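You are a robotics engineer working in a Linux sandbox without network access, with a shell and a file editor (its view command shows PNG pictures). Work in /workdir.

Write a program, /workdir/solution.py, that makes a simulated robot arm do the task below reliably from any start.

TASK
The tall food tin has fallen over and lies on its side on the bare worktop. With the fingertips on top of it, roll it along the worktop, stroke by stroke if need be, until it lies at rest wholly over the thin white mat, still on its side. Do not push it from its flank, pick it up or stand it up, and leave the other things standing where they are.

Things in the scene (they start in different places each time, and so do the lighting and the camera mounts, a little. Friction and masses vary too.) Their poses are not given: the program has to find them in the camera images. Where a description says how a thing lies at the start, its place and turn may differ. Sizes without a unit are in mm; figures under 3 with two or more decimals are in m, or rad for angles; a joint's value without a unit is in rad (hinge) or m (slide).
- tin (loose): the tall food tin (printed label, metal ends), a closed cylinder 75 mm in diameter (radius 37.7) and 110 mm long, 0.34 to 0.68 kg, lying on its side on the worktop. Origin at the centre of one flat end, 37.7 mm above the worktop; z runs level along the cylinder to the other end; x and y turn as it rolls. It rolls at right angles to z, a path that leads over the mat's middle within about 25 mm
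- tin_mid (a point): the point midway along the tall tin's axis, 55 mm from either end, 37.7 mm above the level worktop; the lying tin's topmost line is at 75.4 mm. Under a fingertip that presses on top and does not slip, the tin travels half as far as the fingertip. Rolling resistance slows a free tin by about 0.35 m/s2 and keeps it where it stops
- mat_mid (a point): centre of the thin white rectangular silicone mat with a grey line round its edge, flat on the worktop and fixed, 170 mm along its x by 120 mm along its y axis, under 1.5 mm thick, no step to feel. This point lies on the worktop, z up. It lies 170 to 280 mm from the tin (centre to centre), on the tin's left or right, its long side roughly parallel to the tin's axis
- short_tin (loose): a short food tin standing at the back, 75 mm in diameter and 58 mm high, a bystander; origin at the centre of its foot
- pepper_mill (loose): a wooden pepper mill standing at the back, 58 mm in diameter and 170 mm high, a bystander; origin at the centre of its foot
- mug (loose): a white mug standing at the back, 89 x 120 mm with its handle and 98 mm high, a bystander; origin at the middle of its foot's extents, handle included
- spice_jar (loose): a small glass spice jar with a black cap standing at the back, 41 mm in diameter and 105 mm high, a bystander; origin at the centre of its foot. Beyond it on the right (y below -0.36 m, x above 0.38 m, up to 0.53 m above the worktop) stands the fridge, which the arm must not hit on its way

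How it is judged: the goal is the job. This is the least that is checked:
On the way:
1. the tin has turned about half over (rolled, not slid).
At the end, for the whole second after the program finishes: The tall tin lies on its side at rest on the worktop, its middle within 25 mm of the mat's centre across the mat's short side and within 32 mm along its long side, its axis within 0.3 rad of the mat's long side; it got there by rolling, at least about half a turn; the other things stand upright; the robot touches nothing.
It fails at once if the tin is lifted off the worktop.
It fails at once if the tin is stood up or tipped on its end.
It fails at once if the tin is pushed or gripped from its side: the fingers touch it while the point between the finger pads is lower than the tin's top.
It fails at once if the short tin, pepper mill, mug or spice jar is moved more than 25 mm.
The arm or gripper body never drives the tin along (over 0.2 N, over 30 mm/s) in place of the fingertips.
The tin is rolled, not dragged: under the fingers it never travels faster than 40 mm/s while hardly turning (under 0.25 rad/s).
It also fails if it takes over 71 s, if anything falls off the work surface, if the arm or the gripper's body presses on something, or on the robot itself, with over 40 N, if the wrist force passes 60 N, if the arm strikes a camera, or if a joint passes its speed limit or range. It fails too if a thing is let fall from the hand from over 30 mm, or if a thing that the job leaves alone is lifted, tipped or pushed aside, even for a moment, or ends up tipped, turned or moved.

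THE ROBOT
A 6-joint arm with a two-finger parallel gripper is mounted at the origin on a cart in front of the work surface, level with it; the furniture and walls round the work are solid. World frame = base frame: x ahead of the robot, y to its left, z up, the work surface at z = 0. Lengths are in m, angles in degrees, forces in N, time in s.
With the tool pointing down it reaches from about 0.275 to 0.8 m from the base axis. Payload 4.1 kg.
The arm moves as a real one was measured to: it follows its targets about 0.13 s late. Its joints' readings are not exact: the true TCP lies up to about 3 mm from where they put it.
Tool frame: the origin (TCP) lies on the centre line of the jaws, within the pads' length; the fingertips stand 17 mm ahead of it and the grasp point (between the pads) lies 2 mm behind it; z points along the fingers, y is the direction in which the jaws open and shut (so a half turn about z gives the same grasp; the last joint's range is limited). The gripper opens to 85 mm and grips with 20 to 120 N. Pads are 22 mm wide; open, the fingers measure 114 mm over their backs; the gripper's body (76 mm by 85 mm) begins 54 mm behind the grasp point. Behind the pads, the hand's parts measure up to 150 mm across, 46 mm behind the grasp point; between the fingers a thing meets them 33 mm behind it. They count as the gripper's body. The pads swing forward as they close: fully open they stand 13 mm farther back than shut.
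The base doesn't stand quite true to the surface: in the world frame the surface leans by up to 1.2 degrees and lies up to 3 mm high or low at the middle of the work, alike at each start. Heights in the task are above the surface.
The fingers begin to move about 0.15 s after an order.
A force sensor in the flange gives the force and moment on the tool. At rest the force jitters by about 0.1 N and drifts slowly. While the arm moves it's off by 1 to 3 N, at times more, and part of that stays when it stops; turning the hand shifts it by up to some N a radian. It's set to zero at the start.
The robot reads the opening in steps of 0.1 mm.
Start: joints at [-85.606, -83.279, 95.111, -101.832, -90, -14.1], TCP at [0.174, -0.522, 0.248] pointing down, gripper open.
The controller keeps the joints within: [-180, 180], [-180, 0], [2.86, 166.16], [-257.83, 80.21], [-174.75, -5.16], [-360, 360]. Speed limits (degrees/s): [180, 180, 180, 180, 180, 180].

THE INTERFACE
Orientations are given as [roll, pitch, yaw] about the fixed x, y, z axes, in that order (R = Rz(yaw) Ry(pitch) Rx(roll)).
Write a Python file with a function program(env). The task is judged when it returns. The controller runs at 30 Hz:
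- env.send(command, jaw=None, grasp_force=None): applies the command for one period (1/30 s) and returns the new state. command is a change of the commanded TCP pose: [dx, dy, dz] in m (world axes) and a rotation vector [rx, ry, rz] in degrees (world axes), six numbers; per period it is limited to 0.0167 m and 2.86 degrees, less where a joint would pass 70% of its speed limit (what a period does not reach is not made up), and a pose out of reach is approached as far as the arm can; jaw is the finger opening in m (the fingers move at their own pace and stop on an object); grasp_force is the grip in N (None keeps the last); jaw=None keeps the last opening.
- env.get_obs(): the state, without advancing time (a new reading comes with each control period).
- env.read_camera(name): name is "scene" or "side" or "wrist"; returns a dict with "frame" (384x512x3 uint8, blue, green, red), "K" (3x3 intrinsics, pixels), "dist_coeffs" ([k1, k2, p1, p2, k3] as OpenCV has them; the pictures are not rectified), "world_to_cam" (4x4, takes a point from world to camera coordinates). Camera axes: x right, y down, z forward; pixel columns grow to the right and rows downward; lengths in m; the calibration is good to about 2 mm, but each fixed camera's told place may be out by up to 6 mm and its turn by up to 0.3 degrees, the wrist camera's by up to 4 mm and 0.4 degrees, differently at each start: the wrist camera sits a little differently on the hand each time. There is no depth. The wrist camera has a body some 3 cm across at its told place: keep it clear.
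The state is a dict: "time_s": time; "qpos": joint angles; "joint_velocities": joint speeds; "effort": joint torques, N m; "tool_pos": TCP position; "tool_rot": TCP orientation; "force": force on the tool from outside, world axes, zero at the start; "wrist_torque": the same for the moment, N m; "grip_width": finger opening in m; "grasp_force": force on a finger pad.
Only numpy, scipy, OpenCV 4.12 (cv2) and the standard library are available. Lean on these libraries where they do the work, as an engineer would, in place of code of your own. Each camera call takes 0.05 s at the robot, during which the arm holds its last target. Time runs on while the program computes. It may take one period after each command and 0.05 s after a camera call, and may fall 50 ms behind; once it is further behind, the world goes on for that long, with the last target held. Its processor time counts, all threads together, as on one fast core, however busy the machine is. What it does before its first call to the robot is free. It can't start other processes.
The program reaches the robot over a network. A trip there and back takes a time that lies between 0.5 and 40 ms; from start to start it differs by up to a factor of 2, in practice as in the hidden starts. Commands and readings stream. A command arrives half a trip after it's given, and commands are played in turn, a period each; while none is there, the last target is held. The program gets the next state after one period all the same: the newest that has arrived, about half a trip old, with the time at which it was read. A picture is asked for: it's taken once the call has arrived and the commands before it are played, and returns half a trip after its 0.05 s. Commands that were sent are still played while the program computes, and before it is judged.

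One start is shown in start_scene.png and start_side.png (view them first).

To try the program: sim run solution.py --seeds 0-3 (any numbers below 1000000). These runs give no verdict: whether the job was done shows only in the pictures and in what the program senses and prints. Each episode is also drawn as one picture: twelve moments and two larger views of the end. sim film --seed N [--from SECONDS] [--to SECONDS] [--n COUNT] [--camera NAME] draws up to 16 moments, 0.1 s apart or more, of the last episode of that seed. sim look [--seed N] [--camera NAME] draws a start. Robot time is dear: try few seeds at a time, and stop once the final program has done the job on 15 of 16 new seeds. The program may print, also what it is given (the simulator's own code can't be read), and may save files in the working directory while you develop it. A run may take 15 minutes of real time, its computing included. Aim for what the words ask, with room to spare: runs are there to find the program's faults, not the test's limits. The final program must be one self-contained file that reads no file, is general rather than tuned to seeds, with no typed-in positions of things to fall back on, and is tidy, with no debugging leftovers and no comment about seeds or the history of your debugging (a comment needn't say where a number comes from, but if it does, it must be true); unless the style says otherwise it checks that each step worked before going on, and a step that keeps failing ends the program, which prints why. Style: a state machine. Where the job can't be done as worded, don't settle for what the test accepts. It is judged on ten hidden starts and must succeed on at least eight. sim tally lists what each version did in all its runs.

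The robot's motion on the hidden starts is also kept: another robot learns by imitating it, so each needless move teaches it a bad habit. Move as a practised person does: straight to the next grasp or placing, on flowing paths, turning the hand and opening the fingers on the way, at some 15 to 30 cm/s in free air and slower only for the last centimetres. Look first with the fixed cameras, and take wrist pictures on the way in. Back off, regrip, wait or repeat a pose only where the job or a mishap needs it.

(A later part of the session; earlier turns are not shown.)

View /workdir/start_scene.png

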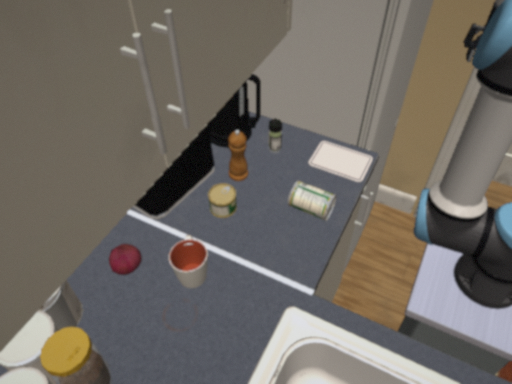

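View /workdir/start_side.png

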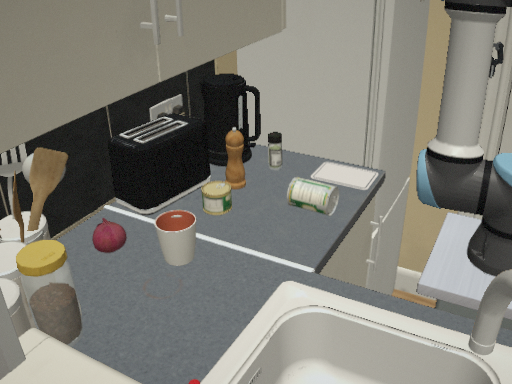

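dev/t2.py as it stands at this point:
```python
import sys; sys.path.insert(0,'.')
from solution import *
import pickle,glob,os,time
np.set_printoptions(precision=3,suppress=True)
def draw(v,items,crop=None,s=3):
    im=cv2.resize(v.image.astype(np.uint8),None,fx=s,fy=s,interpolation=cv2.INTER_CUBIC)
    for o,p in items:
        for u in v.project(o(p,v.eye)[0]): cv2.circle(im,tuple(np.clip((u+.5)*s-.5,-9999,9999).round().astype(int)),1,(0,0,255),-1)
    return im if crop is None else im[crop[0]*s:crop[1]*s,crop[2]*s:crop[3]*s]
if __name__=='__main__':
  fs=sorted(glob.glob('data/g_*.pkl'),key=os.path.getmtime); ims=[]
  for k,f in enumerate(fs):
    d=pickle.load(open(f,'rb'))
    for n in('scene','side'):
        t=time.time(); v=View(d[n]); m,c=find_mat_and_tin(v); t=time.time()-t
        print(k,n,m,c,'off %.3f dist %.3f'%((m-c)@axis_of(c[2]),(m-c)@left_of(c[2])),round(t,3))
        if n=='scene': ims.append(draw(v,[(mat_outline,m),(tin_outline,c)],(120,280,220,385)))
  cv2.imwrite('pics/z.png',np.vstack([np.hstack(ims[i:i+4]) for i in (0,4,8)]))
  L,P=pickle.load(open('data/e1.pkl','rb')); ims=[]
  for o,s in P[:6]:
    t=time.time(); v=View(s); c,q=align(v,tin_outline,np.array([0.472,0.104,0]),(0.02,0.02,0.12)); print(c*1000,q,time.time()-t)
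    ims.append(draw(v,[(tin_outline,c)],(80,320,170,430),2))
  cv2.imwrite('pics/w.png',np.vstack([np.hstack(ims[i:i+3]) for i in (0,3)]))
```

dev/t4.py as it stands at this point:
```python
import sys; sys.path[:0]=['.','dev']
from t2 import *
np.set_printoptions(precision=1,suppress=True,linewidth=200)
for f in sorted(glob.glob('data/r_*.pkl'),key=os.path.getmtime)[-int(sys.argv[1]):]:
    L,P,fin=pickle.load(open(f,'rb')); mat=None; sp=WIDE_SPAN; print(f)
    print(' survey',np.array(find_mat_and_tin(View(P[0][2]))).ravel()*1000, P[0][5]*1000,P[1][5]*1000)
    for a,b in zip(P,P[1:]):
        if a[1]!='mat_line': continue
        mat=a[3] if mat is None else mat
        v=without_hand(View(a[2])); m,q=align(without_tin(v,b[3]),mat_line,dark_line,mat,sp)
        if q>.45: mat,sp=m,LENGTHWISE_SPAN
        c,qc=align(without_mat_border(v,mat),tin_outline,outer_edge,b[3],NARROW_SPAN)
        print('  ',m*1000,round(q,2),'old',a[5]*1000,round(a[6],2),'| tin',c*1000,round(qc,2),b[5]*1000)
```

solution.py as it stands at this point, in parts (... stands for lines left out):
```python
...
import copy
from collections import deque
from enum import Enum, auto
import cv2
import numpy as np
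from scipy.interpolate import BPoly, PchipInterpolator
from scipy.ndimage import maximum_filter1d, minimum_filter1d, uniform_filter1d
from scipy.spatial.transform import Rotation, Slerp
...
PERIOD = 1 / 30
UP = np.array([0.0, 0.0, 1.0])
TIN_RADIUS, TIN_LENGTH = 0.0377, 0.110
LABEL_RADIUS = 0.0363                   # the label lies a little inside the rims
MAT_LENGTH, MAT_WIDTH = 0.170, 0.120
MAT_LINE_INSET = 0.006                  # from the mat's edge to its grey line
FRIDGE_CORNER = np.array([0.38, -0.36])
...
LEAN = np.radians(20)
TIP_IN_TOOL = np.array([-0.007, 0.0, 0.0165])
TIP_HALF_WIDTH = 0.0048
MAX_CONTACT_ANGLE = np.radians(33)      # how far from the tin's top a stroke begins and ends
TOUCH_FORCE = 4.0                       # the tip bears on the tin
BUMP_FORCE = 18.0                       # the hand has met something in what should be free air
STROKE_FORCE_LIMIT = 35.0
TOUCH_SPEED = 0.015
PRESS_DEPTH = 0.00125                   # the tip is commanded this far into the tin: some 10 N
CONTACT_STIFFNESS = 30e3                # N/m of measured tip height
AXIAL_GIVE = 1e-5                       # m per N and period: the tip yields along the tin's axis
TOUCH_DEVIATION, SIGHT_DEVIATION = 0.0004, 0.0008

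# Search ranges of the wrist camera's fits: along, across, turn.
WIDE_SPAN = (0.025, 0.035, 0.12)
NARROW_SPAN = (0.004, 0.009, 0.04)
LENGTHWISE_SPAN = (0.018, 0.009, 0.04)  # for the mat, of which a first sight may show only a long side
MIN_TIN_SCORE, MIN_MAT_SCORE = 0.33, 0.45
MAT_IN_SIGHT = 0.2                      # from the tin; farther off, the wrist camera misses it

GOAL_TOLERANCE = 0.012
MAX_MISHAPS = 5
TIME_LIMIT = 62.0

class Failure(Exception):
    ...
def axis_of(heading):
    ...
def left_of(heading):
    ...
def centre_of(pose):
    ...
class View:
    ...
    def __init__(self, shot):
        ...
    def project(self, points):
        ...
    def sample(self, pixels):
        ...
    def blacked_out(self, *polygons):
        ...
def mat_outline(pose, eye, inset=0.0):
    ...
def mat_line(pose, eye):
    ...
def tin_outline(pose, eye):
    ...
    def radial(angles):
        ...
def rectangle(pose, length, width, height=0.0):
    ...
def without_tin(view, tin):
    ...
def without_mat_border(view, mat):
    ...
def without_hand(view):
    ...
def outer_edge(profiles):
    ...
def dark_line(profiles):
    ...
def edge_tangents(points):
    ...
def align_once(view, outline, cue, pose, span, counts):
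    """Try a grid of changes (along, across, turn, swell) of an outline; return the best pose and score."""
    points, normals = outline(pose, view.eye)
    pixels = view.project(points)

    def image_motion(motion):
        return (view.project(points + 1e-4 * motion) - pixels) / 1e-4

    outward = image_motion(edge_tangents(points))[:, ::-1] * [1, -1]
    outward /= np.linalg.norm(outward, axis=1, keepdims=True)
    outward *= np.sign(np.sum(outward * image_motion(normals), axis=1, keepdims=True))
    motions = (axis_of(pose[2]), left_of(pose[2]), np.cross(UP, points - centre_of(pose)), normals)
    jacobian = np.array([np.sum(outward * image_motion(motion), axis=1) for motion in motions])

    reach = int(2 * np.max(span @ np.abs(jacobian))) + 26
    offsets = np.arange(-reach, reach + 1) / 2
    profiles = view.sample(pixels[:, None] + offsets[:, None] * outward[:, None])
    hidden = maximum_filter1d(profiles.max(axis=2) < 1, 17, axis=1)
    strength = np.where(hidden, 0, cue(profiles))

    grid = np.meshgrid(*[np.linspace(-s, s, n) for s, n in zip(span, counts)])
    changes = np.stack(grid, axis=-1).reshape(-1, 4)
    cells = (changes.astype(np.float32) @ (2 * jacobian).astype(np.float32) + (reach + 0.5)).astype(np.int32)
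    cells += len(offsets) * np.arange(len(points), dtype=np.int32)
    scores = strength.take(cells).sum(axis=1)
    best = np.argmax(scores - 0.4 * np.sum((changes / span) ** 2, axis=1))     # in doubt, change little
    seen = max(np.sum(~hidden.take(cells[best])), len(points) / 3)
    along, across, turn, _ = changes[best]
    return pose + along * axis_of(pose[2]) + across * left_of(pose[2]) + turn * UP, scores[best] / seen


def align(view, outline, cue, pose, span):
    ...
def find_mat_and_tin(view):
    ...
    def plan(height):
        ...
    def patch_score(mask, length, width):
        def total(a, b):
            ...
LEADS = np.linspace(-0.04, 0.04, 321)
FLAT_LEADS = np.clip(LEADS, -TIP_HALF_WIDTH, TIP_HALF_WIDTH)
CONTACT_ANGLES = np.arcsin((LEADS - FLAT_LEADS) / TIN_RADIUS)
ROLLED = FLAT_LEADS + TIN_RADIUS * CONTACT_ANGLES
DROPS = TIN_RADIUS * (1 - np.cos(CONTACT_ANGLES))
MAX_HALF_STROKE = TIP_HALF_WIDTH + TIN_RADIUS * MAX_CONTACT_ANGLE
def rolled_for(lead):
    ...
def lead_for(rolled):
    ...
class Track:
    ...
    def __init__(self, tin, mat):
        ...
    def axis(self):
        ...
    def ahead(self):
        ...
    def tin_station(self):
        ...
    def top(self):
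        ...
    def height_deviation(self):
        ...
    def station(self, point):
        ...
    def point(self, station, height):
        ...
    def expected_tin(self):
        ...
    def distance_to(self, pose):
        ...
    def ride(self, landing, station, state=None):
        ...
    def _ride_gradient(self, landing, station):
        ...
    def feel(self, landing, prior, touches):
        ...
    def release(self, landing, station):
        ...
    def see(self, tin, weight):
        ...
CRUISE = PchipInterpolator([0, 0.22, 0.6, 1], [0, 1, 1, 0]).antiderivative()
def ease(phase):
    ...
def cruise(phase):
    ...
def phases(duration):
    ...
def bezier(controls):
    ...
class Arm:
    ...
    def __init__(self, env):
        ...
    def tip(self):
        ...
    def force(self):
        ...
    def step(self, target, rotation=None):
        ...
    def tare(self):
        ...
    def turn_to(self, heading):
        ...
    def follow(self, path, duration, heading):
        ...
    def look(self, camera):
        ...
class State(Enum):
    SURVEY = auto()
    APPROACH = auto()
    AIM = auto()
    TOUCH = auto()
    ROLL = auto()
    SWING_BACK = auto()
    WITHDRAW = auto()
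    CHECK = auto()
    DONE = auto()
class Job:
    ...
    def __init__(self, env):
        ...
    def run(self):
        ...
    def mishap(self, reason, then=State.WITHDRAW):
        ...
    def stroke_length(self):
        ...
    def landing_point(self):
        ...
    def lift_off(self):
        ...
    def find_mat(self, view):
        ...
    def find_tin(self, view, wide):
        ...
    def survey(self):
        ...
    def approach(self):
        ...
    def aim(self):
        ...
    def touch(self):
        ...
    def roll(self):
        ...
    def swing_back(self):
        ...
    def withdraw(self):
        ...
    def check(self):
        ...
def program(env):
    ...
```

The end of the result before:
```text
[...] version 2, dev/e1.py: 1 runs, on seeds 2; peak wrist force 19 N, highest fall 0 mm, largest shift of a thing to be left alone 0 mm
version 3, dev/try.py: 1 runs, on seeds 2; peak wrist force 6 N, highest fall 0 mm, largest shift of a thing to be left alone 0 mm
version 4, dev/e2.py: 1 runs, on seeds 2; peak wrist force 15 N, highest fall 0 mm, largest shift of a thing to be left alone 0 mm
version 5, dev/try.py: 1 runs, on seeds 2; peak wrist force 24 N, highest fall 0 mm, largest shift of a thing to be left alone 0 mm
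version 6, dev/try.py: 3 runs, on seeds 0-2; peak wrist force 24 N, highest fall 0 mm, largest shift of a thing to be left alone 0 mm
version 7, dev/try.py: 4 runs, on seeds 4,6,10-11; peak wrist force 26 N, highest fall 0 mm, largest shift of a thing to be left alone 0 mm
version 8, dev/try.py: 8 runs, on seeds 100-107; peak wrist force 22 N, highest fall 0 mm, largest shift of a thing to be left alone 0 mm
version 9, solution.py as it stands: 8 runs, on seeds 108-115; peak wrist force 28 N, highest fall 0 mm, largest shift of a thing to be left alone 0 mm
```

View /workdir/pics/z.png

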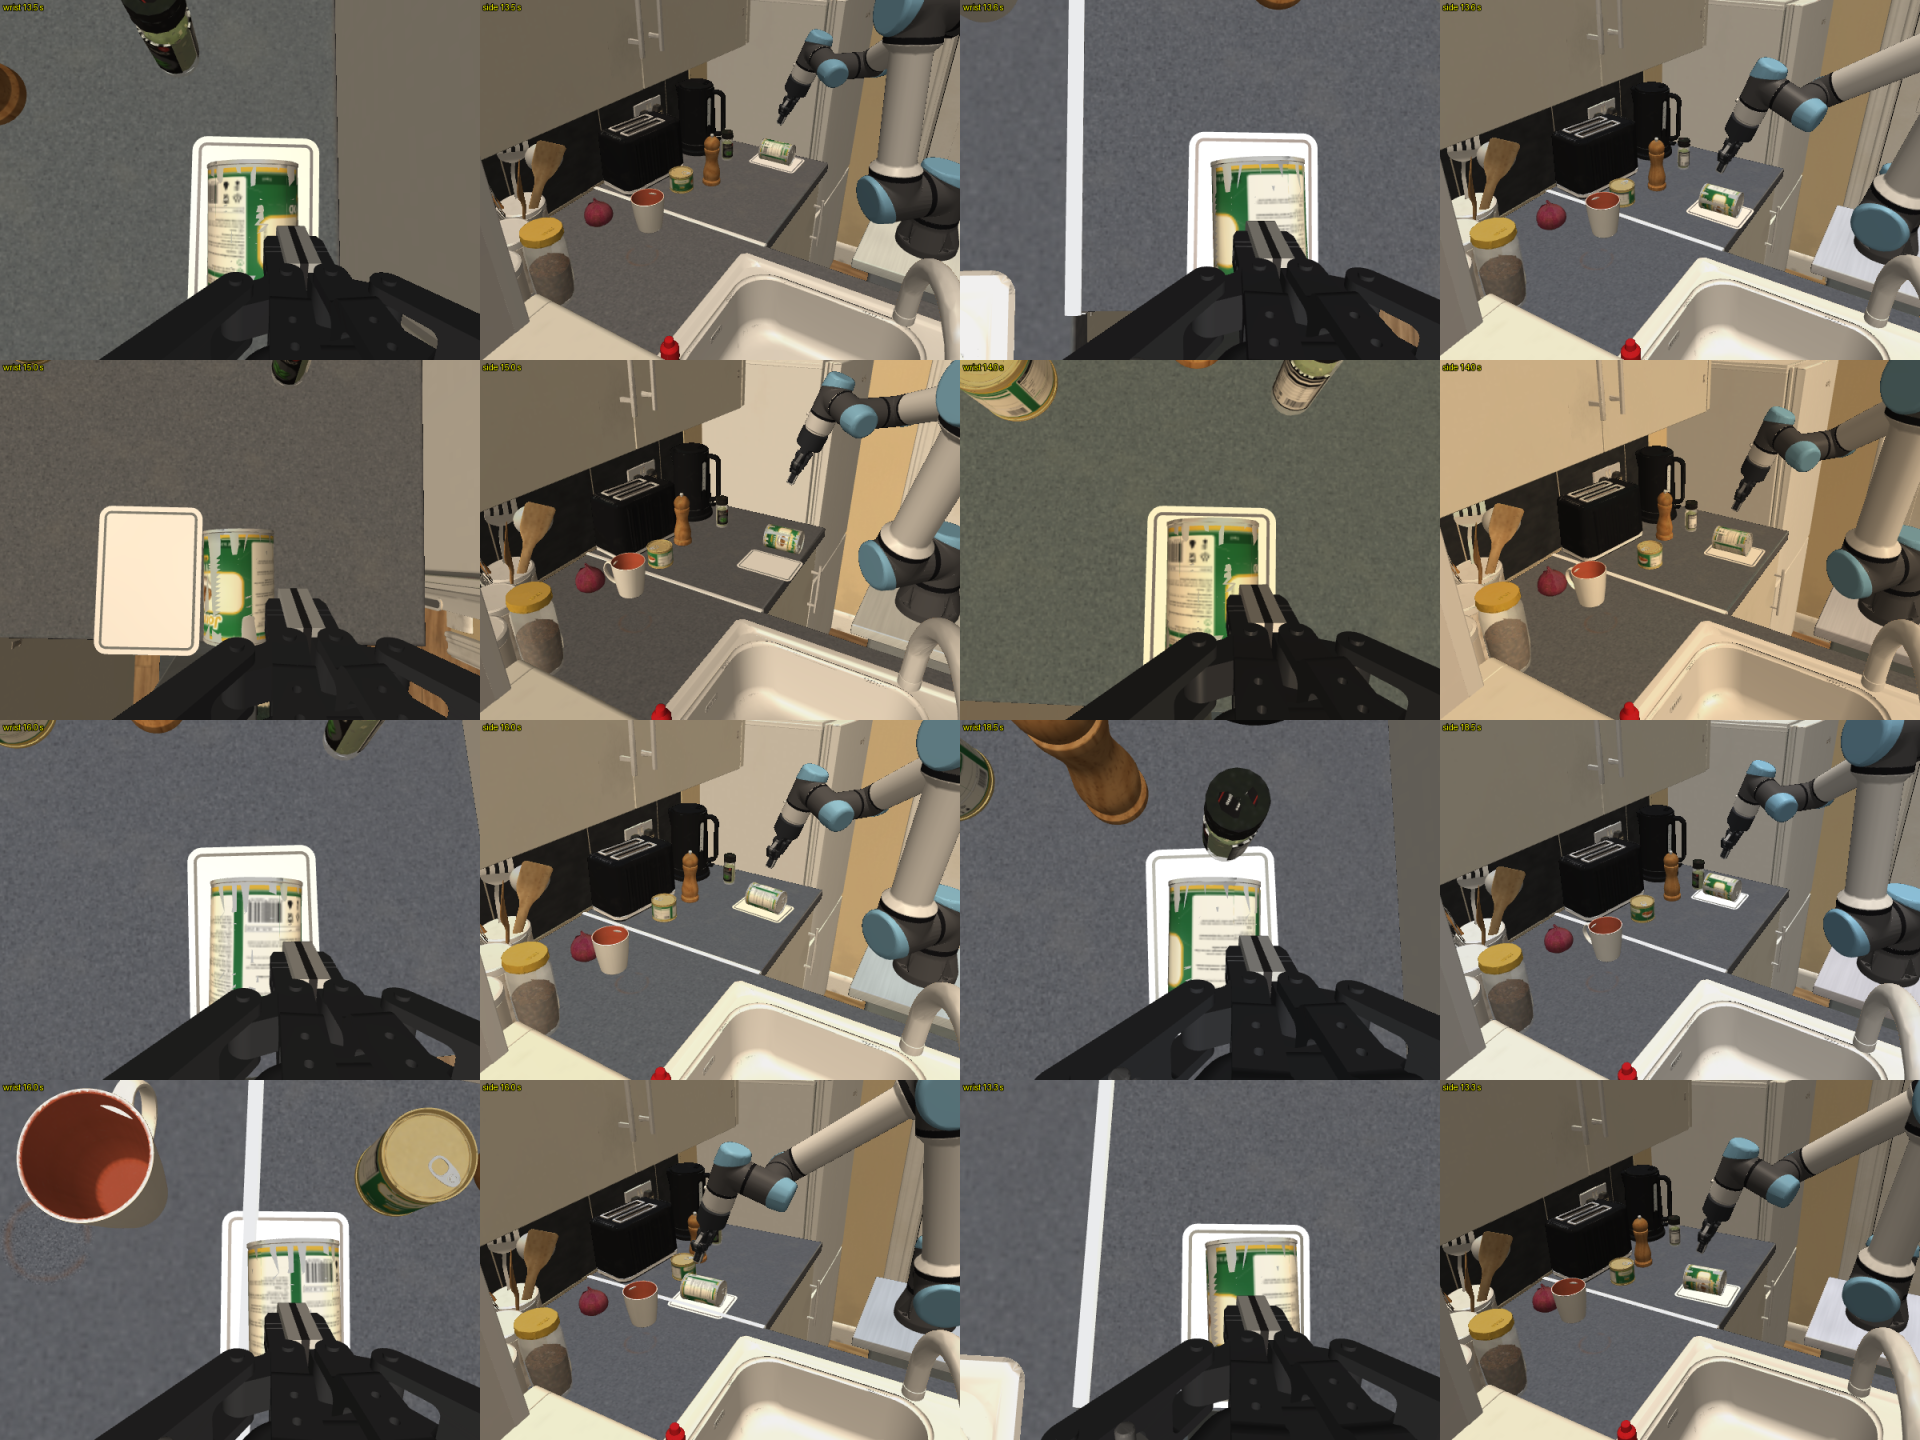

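```bash
cd /workdir; sim film --seed 110 --from 5 --to 13 --n 16 --camera wrist
cat > dev/t5.py <<'E'
import sys; sys.path[:0]=['.','dev']
from t2 import *
# score of the true tin when the blacked-out mat border is laid at each distance from it
D=np.arange(0.07,0.125,0.003); rows=[]
for f in sorted(glob.glob('data/r_*.pkl'),key=os.path.getmtime)[-12:]:
    L,P,fin=pickle.load(open(f,'rb')); T=[p for p in P if p[0]=='AIM' and p[1]=='tin_outline']
    sense=np.sign(T[-1][5][1]-T[0][5][1])
    for p in T[:2]:
        v=without_hand(View(p[2]))
        rows.append([sense]+[align(without_mat_border(v,p[5]+sense*d*left_of(p[5][2])),tin_outline,outer_edge,p[3],NARROW_SPAN)[1] for d in D])
rows=np.array(rows); np.set_printoptions(precision=2,linewidth=200); print((D*1000).round())
for s in(1,-1): r=rows[rows[:,0]==s,1:]; print(s,'min',r.min(0),'\n   med',np.median(r,0))
E
OMP_NUM_THREADS=1 python3 dev/t5.py; ls pics | grep part
```

```text
picture: /workdir/pics/part_1_110.png
[ 70.  73.  76.  79.  82.  85.  88.  91.  94.  97. 100. 103. 106. 109. 112. 115. 118. 121. 124.]
1 min [0.52 0.53 0.52 0.53 0.53 0.53 0.53 0.53 0.47 0.29 0.5  0.37 0.38 0.52 0.53 0.53 0.53 0.53 0.53] 
   med [0.58 0.59 0.58 0.59 0.58 0.59 0.59 0.59 0.53 0.34 0.56 0.52 0.4  0.56 0.59 0.59 0.59 0.59 0.59]
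-1 min [0.5  0.5  0.5  0.5  0.5  0.5  0.49 0.5  0.49 0.5  0.49 0.5  0.41 0.36 0.39 0.4  0.37 0.43 0.5 ] 
   med [0.56 0.56 0.56 0.56 0.57 0.57 0.56 0.56 0.56 0.56 0.56 0.55 0.53 0.51 0.55 0.54 0.45 0.54 0.57]
part_0_2.png
part_1_110.png
```

View /workdir/pics/part_1_110.png

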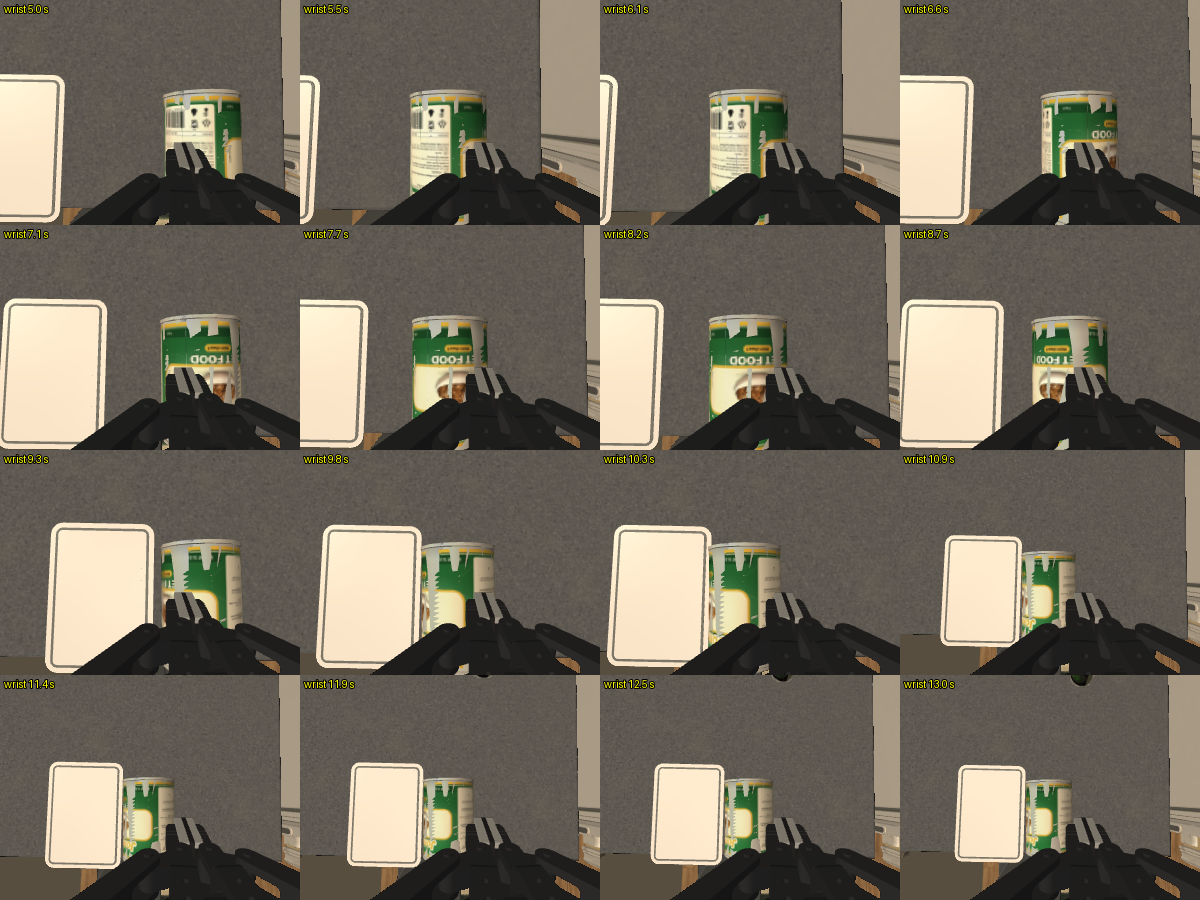

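```bash
cd /workdir; cp solution.py dev/v9.py; python3 - <<'E'
exec(open('dev/ed.py').read())
rep("strength = np.where(hidden, 0, cue(profiles))","strength = np.where(hidden, 0, cue(profiles) - NEUTRAL_CUE)     # hidden: neither for nor against")
rep("seen = max(np.sum(~hidden.take(cells[best])), len(points) / 3)","seen = max(np.sum(~hidden.take(cells[best])), MIN_SEEN_SHARE[cue] * len(points))") if False else None
rep("+ turn * UP, scores[best] / seen","+ turn * UP, NEUTRAL_CUE + scores[best] / seen")
rep("    return pose + along * axis_of(pose[2]) + across * left_of(pose[2]) + turn * UP, NEUTRAL_CUE + scores[best] / seen","    pose = pose + along * axis_of(pose[2]) + across * left_of(pose[2]) + turn * UP\n    return pose, NEUTRAL_CUE + scores[best] / seen")
rep("MIN_TIN_SCORE, MIN_MAT_SCORE = 0.33, 0.45","NEUTRAL_CUE = 0.25                      # cues run up to 1; the label's print alone gives about this\nMIN_TIN_SCORE, MIN_MAT_SCORE = 0.33, 0.45")
save()
E
cat > dev/t5.py <<'E'
import sys; sys.path[:0]=['.','dev']
import pickle,glob,os,numpy as np,solution,v9
np.set_printoptions(precision=2,linewidth=220,suppress=True)
D=np.arange(0.09,0.122,0.002); print((D*1000).round())
logs=[pickle.load(open(f,'rb')) for f in sorted(glob.glob('data/r_*.pkl'),key=os.path.getmtime)[-12:]]
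for S in (v9,solution):
  rows=[];err=[];none=[]
  for L,P,fin in logs:
    T=[p for p in P if p[0]=='AIM' and p[1]=='tin_outline']; sense=np.sign(T[-1][5][1]-T[0][5][1])
    for p in T[:2]:
        v=S.without_hand(S.View(p[2]))
        r=[S.align(S.without_mat_border(v,p[5]+sense*d*S.left_of(p[5][2])-0.012*S.axis_of(p[5][2])),S.tin_outline,S.outer_edge,p[3],S.NARROW_SPAN) for d in D]
        rows.append([x[1] for x in r]); err.append([1000*abs(x[0][1]-p[5][1]) for x in r])
        none+=[S.align(v,S.tin_outline,S.outer_edge,p[5]+d*S.left_of(p[5][2]),S.NARROW_SPAN)[1] for d in(-.04,-.02,.02,.04)]
  print(S.__name__,'min score',np.min(rows,0),'\n max err mm',np.max(err,0),'\n wrong place: score pct 50/90/100',np.percentile(none,[50,90,100]))
E
OMP_NUM_THREADS=1 python3 dev/t5.py; OMP_NUM_THREADS=1 python3 dev/t4.py 12 | cut -c1-170
```

```text
[ 90.  92.  94.  96.  98. 100. 102. 104. 106. 108. 110. 112. 114. 116. 118. 120.]
v9 min score [0.49 0.49 0.42 0.3  0.28 0.49 0.41 0.34 0.37 0.33 0.35 0.41 0.48 0.39 0.33 0.41] 
 max err mm [0.31 0.31 0.48 2.03 2.47 0.97 1.64 2.24 6.56 6.56 6.56 6.56 6.56 6.56 1.29 0.76] 
 wrong place: score pct 50/90/100 [0.26 0.46 0.56]
solution min score [0.53 0.53 0.49 0.48 0.5  0.51 0.51 0.51 0.45 0.46 0.47 0.48 0.48 0.48 0.43 0.48] 
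 max err mm [1.07 1.37 1.37 1.37 1.07 1.07 1.07 1.07 1.07 6.56 6.56 6.56 6.56 6.56 1.5  1.5 ] 
 wrong place: score pct 50/90/100 [0.26 0.46 0.56]
data/r_640087629035.pkl
 survey [ 435.  -146.7  -66.7  448.6   65.1  -66.7] [ 435.  -147.1  -66.7] [448.6  65.1 -66.7]
   [ 438.8 -142.1  -46.7] 0.62 old [ 437.  -143.1  -46.7] 0.56 | tin [450.6  14.9 -85.3] 0.61 [450.6  14.9 -85.3]
   [ 437.5 -142.   -60. ] 0.45 old [ 434.9 -152.8  -60. ] 0.28 | tin [446.9 -39.5 -90.3] 0.64 [446.9 -39.5 -90.3]
   [ 435.9 -138.6  -50. ] 0.63 old [ 438.1 -140.3  -50. ] 0.63 | tin [442.5 -93.5 -95.3] 0.62 [442.5 -93.5 -95.3]
   [ 432.7 -142.7  -50. ] 0.16 old [ 433.5 -133.8  -53.3] 0.03 | tin [ 437.4 -142.4  -97. ] 0.62 [ 437.7 -142.5 -100.3]
data/r_642229650183.pkl
 survey [441.9 126.7  16.7 448.  -87.1  41.7] [441.9 126.7  16.7] [448.  -87.1  16.7]
   [431.2 127.1  16.7] 0.73 old [431.2 127.1  16.7] 0.73 | tin [438.7 -35.9  25.3] 0.55 [438.7 -35.9  25.3]
   [431.2 126.3  16.7] 0.74 old [431.2 126.3  16.7] 0.74 | tin [437.5   8.2  30.7] 0.53 [437.2   7.9  34. ]
   [431.2 125.4  20. ] 0.72 old [431.5 125.4  20. ] 0.73 | tin [437.3  52.9  38. ] 0.65 [437.3  53.1  31.3]
   [431.2 124.2  20. ] 0.73 old [429.6 122.8  20. ] 0.72 | tin [434.8  88.8  36.7] 0.66 [434.5  88.8  40. ]
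   [430.7 123.2  26.7] 0.53 old [430.3 121.7  23.3] 0.37 | tin [432.9 122.7  37.3] 0.79 [435.3 125.9  44. ]
data/r_642115575918.pkl
 survey [ 543.6 -239.9  -66.7  554.4  -58.5  -41.7] [ 543.6 -239.5  -66.7] [554.4 -58.5 -41.7]
   [ 545.1 -243.6  -66.7] 0.25 old [ 515.9 -227.7  -46.7] 0.03 | tin [556.2 -60.  -18.3] 0.56 [555.9 -59.9 -25. ]
   [ 545.3 -241.3  -46.7] 0.71 old [ 545.3 -241.3  -46.7] 0.71 | tin [ 554.7 -109.   -26. ] 0.55 [ 554.7 -109.   -22.7]
   [ 544.1 -241.2  -56.7] 0.48 old [ 541.8 -250.9  -50. ] 0.33 | tin [ 553.9 -156.2  -39.3] 0.61 [ 553.9 -156.2  -39.3]
   [ 543.  -238.5  -40. ] 0.63 old [ 542.9 -238.5  -40. ] 0.59 | tin [ 552.6 -201.   -47.7] 0.48 [ 552.6 -201.   -47.7]
   [ 542.9 -239.7  -26.7] 0.23 old [ 537.6 -248.   -73.3] 0.06 | tin [ 551.  -240.2  -57. ] 0.66 [ 551.  -240.2  -57. ]
data/r_654367924240.pkl
 survey [ 426.4 -193.4  -66.7  438.4   76.9 -116.7] [ 426.4 -193.8  -66.7] [ 439.    75.8 -116.7]
   [ 423.2 -192.7  -76.7] 0.52 old [ 433.2 -193.3  -76.7] 0.48 | tin [ 431.2  -19.  -107.3] 0.62 [ 431.2  -19.  -107.3]
   [ 425.  -191.8  -66.7] 0.72 old [ 434.2 -194.6  -66.7] 0.5 | tin [ 426.2  -66.1 -109.3] 0.57 [ 426.2  -66.1 -109.3]
   [ 425.2 -189.1  -73.3] 0.65 old [ 436.2 -188.7  -83.3] 0.22 | tin [ 421.  -111.6 -118. ] 0.67 [ 421.3 -111.6 -118. ]
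   [ 422.3 -187.7  -63.3] 0.68 old [ 435.7 -189.3  -66.7] 0.37 | tin [ 416.9 -153.8 -122. ] 0.65 [ 416.9 -153.8 -122. ]
   [ 424.9 -193.8  -70. ] 0.42 old [ 436.8 -194.8  -66.7] 0.1 | tin [ 411.7 -194.9 -122.7] 0.74 [ 412.  -194.5 -126. ]
data/r_754516231950.pkl
 survey [556.9 102.6 -50.  538.4 -82.5 -50. ] [556.9 102.6 -50. ] [538.4 -82.5 -50. ]
   [556.3 103.8 -50. ] 0.69 old [556.3 103.8 -50. ] 0.69 | tin [539.6 -81.1 -40. ] 0.62 [539.6 -81.1 -40. ]
   [556.3 104.4 -53.3] 0.64 old [556.3 104.4 -53.3] 0.64 | tin [541.7 -30.4 -40.3] 0.59 [541.7 -30.4 -40.3]
   [556.3 104.5 -53.3] 0.61 old [556.3 104.5 -53.3] 0.61 | tin [544.3  18.8 -31.7] 0.63 [544.3  18.8 -31.7]
   [556.3 104.7 -53.3] 0.58 old [556.3 104.7 -53.3] 0.58 | tin [545.3  63.6 -27.7] 0.65 [545.3  63.6 -27.7]
   [556.3 104.7 -43.3] 0.53 old [556.3 104.7 -43.3] 0.53 | tin [545.7 105.  -17. ] 0.77 [546.8 106.4 -23.7]
data/r_757740521227.pkl
 survey [ 471.9 -131.7    0.   485.    82.6  -50. ] [ 471.9 -131.7    0. ] [485.   82.6 -50. ]
   [ 475.4 -136.4  -20. ] 0.6 old [ 475.4 -136.4  -20. ] 0.53 | tin [486.4  29.1 -24.3] 0.54 [485.5  30.2 -27.7]
   [ 475.4 -137.   -20. ] 0.73 old [ 475.4 -137.   -20. ] 0.71 | tin [485.6 -15.4 -39.7] 0.57 [485.6 -15.7 -33. ]
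   [ 474.3 -131.8  -20. ] 0.75 old [ 474.3 -131.8  -20. ] 0.75 | tin [483.9 -59.4 -56. ] 0.65 [483.9 -59.4 -56. ]
   [ 474.2 -132.7  -20. ] 0.61 old [ 474.2 -132.7  -20. ] 0.55 | tin [482.5 -97.9 -58.3] 0.6 [482.5 -97.9 -58.3]
   [ 474.2 -134.1  -36.7] 0.22 old [ 485.1 -127.5  -20. ] 0.03 | tin [ 480.5 -135.2  -45.3] 0.73 [ 480.5 -135.2  -45.3]
data/r_761141967613.pkl
 survey [ 491.9  118.3   16.7  499.7 -151.1   16.7] [491.9 118.3  16.7] [ 499.7 -151.1   16.7]
   [483.7 114.7  26.7] 0.74 old [483.7 114.7  26.7] 0.74 | tin [493.2 -56.3  28. ] 0.54 [492.9 -56.8  38. ]
   [483.7 114.3  26.7] 0.71 old [484.9 114.3  26.7] 0.7 | tin [491.4  -9.1  31.7] 0.55 [491.4  -9.1  31.7]
   [484.9 113.7  26.7] 0.72 old [484.9 114.7  23.3] 0.73 | tin [490.2  35.4  41.3] 0.65 [490.2  35.4  41.3]
   [484.9 114.4  26.7] 0.76 old [484.9 114.6  23.3] 0.76 | tin [488.5  76.9  39.7] 0.67 [488.5  76.9  39.7]
   [483.2 112.9  30. ] 0.54 old [485.  112.8  36.7] 0.37 | tin [487.7 115.9  46. ] 0.6 [487.4 115.9  29.3]
data/r_762993133181.pkl
 survey [ 530.  -246.7  -66.7  555.4  -15.3  -66.7] [ 530.  -246.7  -66.7] [555.4 -15.3 -66.7]
   [ 528.6 -241.4  -66.7] 0.25 old [ 530.1 -218.7  -66.7] 0.01 | tin [549.2 -60.8 -44. ] 0.55 [549.2 -60.8 -44. ]
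   [ 524.3 -243.4  -66.7] 0.64 old [ 524.3 -243.4  -66.7] 0.62 | tin [ 546.8 -109.9  -45. ] 0.56 [ 546.8 -109.9  -45. ]
   [ 525.5 -243.5  -66.7] 0.47 old [ 525.5 -243.5  -66.7] 0.33 | tin [ 544.5 -157.9  -49.3] 0.62 [ 544.5 -157.9  -49.3]
   [ 525.8 -239.   -66.7] 0.57 old [ 526.2 -240.4  -60. ] 0.55 | tin [ 543.2 -203.2  -44.7] 0.57 [ 543.2 -203.2  -44.7]
   [ 525.7 -241.4  -40. ] 0.2 old [ 526.6 -234.4  -60. ] 0.03 | tin [ 541.6 -242.9  -44.7] 0.75 [ 537.6 -242.7  -44.7]
data/r_802966004711.pkl
 survey [ 566.4 -109.9   66.7  558.8  101.4   66.7] [ 566.4 -109.9   66.7] [558.8 101.4  66.7]
   [ 566.3 -108.7   66.7] 0.63 old [ 566.3 -108.7   66.7] 0.59 | tin [561.1  48.5  79.3] 0.55 [561.1  48.5  79.3]
   [ 565.1 -108.8   66.7] 0.45 old [ 565.1 -108.8   66.7] 0.3 | tin [565.9  -5.7  71.7] 0.58 [565.6  -5.5  71.7]
   [ 563.6 -105.9   70. ] 0.65 old [ 566.2 -107.4   66.7] 0.64 | tin [569.9 -59.3  88.7] 0.51 [569.3 -59.   82. ]
   [ 563.8 -108.3   83.3] 0.23 old [576.5 -99.5  63.3] 0.03 | tin [ 572.4 -108.3   76.3] 0.61 [ 572.5 -108.1   76.3]
data/r_808163447856.pkl
 survey [ 441.9  -38.3    0.   435.  -221.2   12.5] [441.9 -38.3   0. ] [ 435.  -221.2   12.5]
   [438.8 -32.   -0. ] 0.73 old [438.8 -32.   -0. ] 0.73 | tin [ 431.8 -217.1  -10.8] 0.6 [ 431.8 -217.1  -10.8]
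   [438.8 -32.3   3.3] 0.7 old [438.8 -32.3   3.3] 0.7 | tin [ 432.8 -166.3   -9.2] 0.55 [ 432.8 -166.3   -9.2]
   [438.8 -32.3  -0. ] 0.63 old [438.8 -32.3  -0. ] 0.63 | tin [ 433.2 -118.    -5.2] 0.56 [ 433.2 -118.    -5.2]
   [438.8 -33.5  -0. ] 0.66 old [438.8 -33.5  -0. ] 0.66 | tin [433.6 -72.7  -1.2] 0.6 [433.6 -72.7  -1.2]
   [438.8 -34.1  -0. ] 0.68 old [438.8 -34.1  -0. ] 0.68 | tin [434.  -32.    6.2] 0.57 [434.  -32.    6.2]
data/r_807132418183.pkl
 survey [456.4 -86.7   0.  453.3 105.8   0. ] [456.4 -86.7   0. ] [453.3 105.8   0. ]
   [457.4 -89.6  -0. ] 0.25 old [457.4 -63.9 -10. ] 0.02 | tin [454.7 102.3  23.3] 0.6 [454.7 102.3  23.3]
   [457.4 -90.2  20. ] 0.63 old [467.5 -90.7  20. ] 0.5 | tin [455.2  50.1  24. ] 0.6 [455.2  50.1  24. ]
   [456.2 -90.2  20. ] 0.41 old [455.5 -92.2  20. ] 0.29 | tin [456.    0.3   7. ] 0.69 [456.    0.3   7. ]
   [454.4 -86.9  26.7] 0.6 old [455.4 -86.8  20. ] 0.5 | tin [456.6 -47.4   7.3] 0.65 [456.6 -47.4   7.3]
   [454.4 -89.3  13.3] 0.24 old [464.3 -81.5  10. ] 0.05 | tin [456.5 -87.8   8.7] 0.74 [456.5 -87.6   5.3]
data/r_815379952800.pkl
 survey [ 513.1 -245.    33.3  505.8  -67.6   70.8] [ 513.1 -245.    33.3] [505.8 -67.6  70.8]
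   [ 516.5 -243.7   53.3] 0.59 old [ 513.1 -243.8   53.3] 0.52 | tin [505.4 -68.5  70.8] 0.58 [505.4 -68.5  70.8]
   [ 511.8 -244.4   50. ] 0.66 old [ 513.  -243.4   56.7] 0.64 | tin [ 508.3 -116.    77.8] 0.59 [ 508.3 -116.    77.8]
   [ 510.6 -244.5   46.7] 0.46 old [ 511.8 -243.4   43.3] 0.32 | tin [ 511.9 -161.6   81.2] 0.64 [ 511.9 -161.6   81.2]
   [ 510.4 -241.2   50. ] 0.6 old [ 509.9 -241.5   56.7] 0.54 | tin [ 514.8 -204.5   68.8] 0.6 [ 514.8 -204.5   68.8]
   [ 510.5 -243.    90. ] 0.2 old [ 521.6 -236.    70. ] 0.05 | tin [ 516.9 -242.5   75.8] 0.73 [ 516.9 -242.5   75.8]
```

```bash
cd /workdir; sed -i 's/MIN_MAT_SCORE = 0.33, 0.45/MIN_MAT_SCORE = 0.33, 0.52/; s/# cues run up to 1; the label.s print alone gives about this/# cues run up to 1; a misplaced outline typically scores about this/' solution.py
cat > dev/ends.py <<'E'
import re,cv2,numpy as np
ims=[cv2.imread(p) for p in re.findall(r'picture: (\S+)',open('/workdir/dev/last.txt').read())]
ims=[cv2.resize(i[675:],None,fx=.55,fy=.55,interpolation=cv2.INTER_AREA) for i in ims]
while len(ims)%3: ims.append(ims[0]*0)
cv2.imwrite('/workdir/pics/z.png',np.vstack([np.hstack(ims[i:i+3]) for i in range(0,len(ims),3)]))
E
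sim run solution.py --seeds 110,200-207 | tee dev/last.txt | grep -v 'printed\|drawn'; python3 dev/ends.py
```

View /workdir/pics/z.png

```text
seed 110: ran (15.7 s)
  peaks (forces smoothed over 0.04 s; joint_speed as a share of its limit): {'wrist_N': 23.21, 'joint_speed': 0.24}
    done: the tin lies 5 mm along and 3 mm across from the mat's centre, turned 0.01 rad
seed 200: ran (16.72 s)
  peaks (forces smoothed over 0.04 s; joint_speed as a share of its limit): {'wrist_N': 24.47, 'joint_speed': 0.36}
    done: the tin lies 8 mm along and -2 mm across from the mat's centre, turned 0.00 rad
seed 201: ran (15.8 s)
  peaks (forces smoothed over 0.04 s; joint_speed as a share of its limit): {'wrist_N': 17.92, 'joint_speed': 0.27}
    done: the tin lies 5 mm along and -1 mm across from the mat's centre, turned -0.00 rad
seed 202: ran (15.9 s)
  peaks (forces smoothed over 0.04 s; joint_speed as a share of its limit): {'wrist_N': 22.72, 'joint_speed': 0.38}
    done: the tin lies 5 mm along and -2 mm across from the mat's centre, turned 0.00 rad
seed 203: ran (13.07 s)
  peaks (forces smoothed over 0.04 s; joint_speed as a share of its limit): {'wrist_N': 22.69, 'joint_speed': 0.27}
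    done: the tin lies -10 mm along and -3 mm across from the mat's centre, turned 0.03 rad
seed 204: ran (14.17 s)
  peaks (forces smoothed over 0.04 s; joint_speed as a share of its limit): {'wrist_N': 20.77, 'joint_speed': 0.32}
    done: the tin lies -6 mm along and -1 mm across from the mat's centre, turned -0.02 rad
seed 205: ran (14.01 s)
  peaks (forces smoothed over 0.04 s; joint_speed as a share of its limit): {'wrist_N': 19.75, 'joint_speed': 0.28}
    done: the tin lies -5 mm along and -1 mm across from the mat's centre, turned -0.02 rad
seed 206: ran (14.02 s)
  peaks (forces smoothed over 0.04 s; joint_speed as a share of its limit): {'wrist_N': 21.01, 'joint_speed': 0.31}
    done: the tin lies 12 mm along and -2 mm across from the mat's centre, turned 0.01 rad
seed 207: ran (16.29 s)
  peaks (forces smoothed over 0.04 s; joint_speed as a share of its limit): {'wrist_N': 21.62, 'joint_speed': 0.3}
    done: the tin lies 5 mm along and -1 mm across from the mat's centre, turned -0.02 rad
9 run
```

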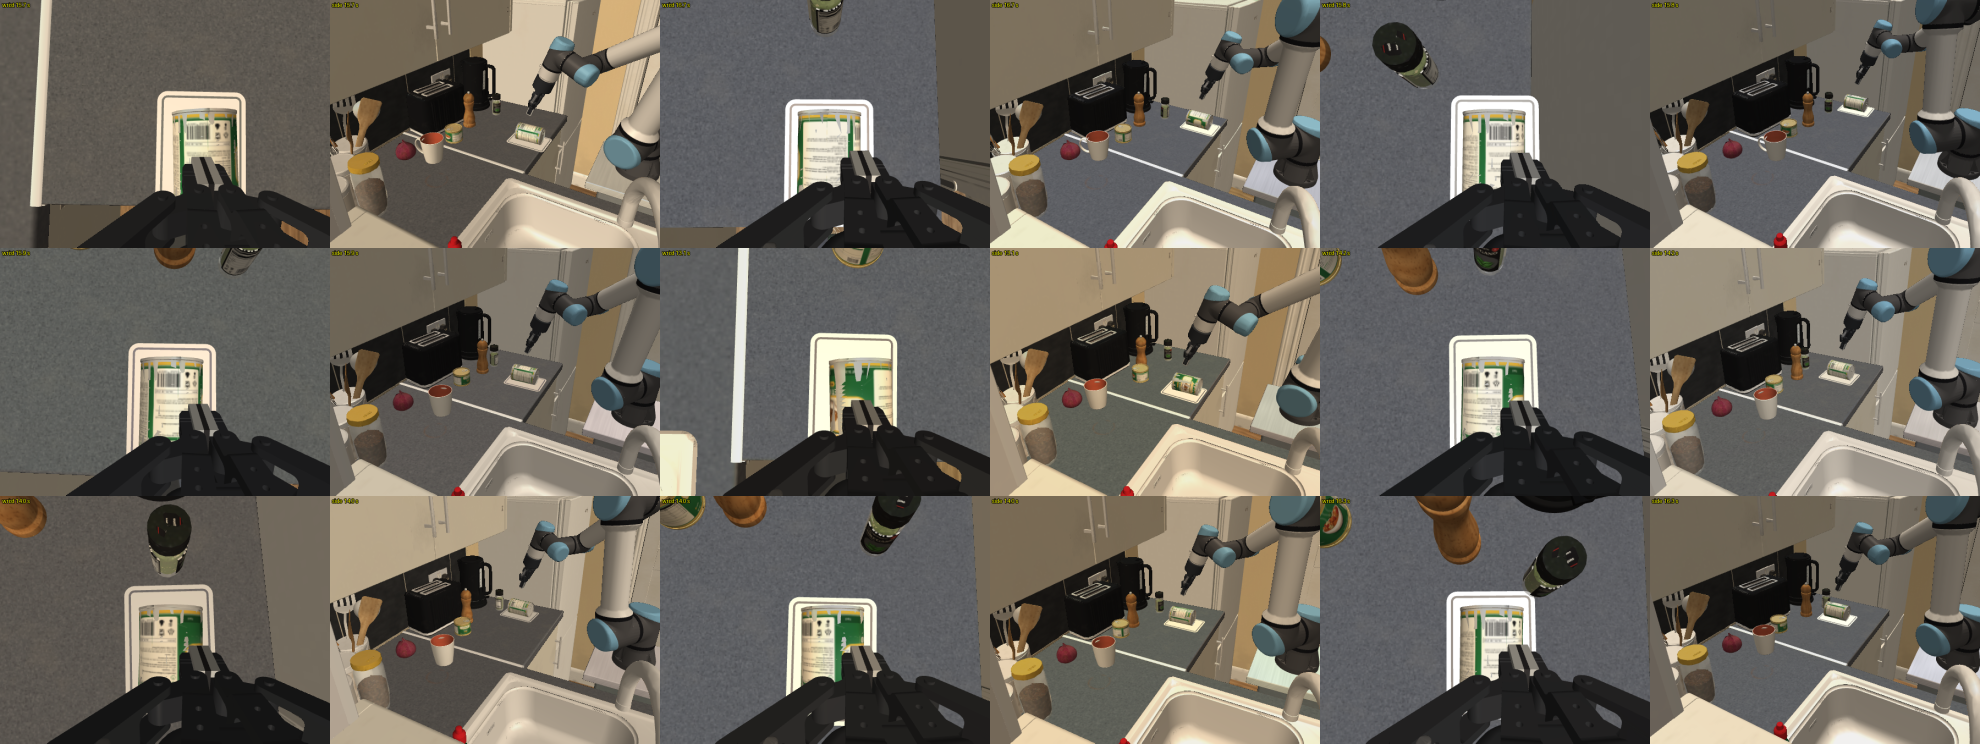

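```bash
cd /workdir; sim run solution.py --seeds 208-215 | tee dev/last.txt | grep -v 'printed\|drawn'; python3 dev/ends.py; sim tally | tail -2; python3 -m pyflakes solution.py; grep -n -i 'seed\|pickle\|open(\|DBG' solution.py
```

View /workdir/pics/z.png

```text
seed 208: ran (16.33 s)
  peaks (forces smoothed over 0.04 s; joint_speed as a share of its limit): {'wrist_N': 16.37, 'joint_speed': 0.28}
    done: the tin lies 15 mm along and -0 mm across from the mat's centre, turned 0.03 rad
seed 209: ran (16.11 s, 0.05 s of it while the program computed)
  peaks (forces smoothed over 0.04 s; joint_speed as a share of its limit): {'wrist_N': 19.12, 'joint_speed': 0.26}
    done: the tin lies 6 mm along and 0 mm across from the mat's centre, turned 0.02 rad
seed 210: ran (13.42 s)
  peaks (forces smoothed over 0.04 s; joint_speed as a share of its limit): {'wrist_N': 19.65, 'joint_speed': 0.24}
    done: the tin lies -10 mm along and -1 mm across from the mat's centre, turned 0.01 rad
seed 211: ran (18.39 s)
  peaks (forces smoothed over 0.04 s; joint_speed as a share of its limit): {'wrist_N': 21.3, 'joint_speed': 0.33}
    done: the tin lies -5 mm along and -1 mm across from the mat's centre, turned -0.01 rad
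seed 212: ran (13.21 s)
  peaks (forces smoothed over 0.04 s; joint_speed as a share of its limit): {'wrist_N': 18.55, 'joint_speed': 0.21}
    done: the tin lies 3 mm along and -1 mm across from the mat's centre, turned 0.02 rad
seed 213: ran (16.12 s)
  peaks (forces smoothed over 0.04 s; joint_speed as a share of its limit): {'wrist_N': 24.19, 'joint_speed': 0.29}
    done: the tin lies 5 mm along and 4 mm across from the mat's centre, turned -0.00 rad
seed 214: ran (16.24 s)
  peaks (forces smoothed over 0.04 s; joint_speed as a share of its limit): {'wrist_N': 20.87, 'joint_speed': 0.32}
    done: the tin lies -6 mm along and -1 mm across from the mat's centre, turned -0.06 rad
seed 215: ran (13.71 s)
  peaks (forces smoothed over 0.04 s; joint_speed as a share of its limit): {'wrist_N': 22.07, 'joint_speed': 0.37}
    done: the tin lies 3 mm along and -0 mm across from the mat's centre, turned -0.02 rad
8 run
version 9, solution.py: 8 runs, on seeds 108-115; peak wrist force 28 N, highest fall 0 mm, largest shift of a thing to be left alone 0 mm
version 10, solution.py as it stands: 17 runs, on seeds 110,200-215; peak wrist force 24 N, highest fall 0 mm, largest shift of a thing to be left alone 0 mm
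```

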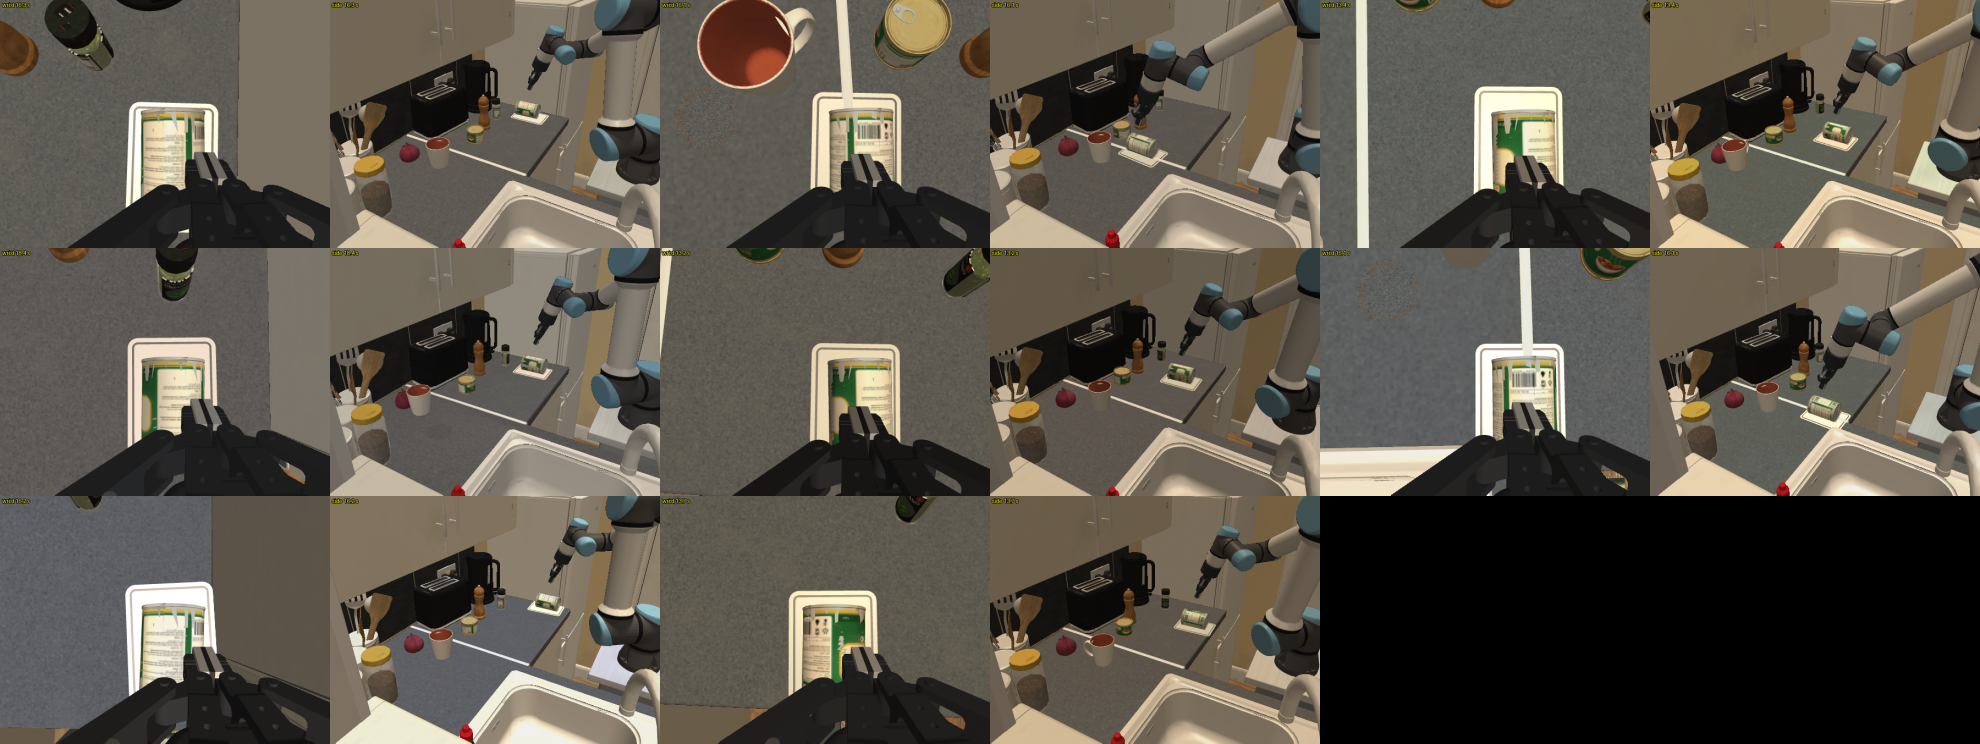

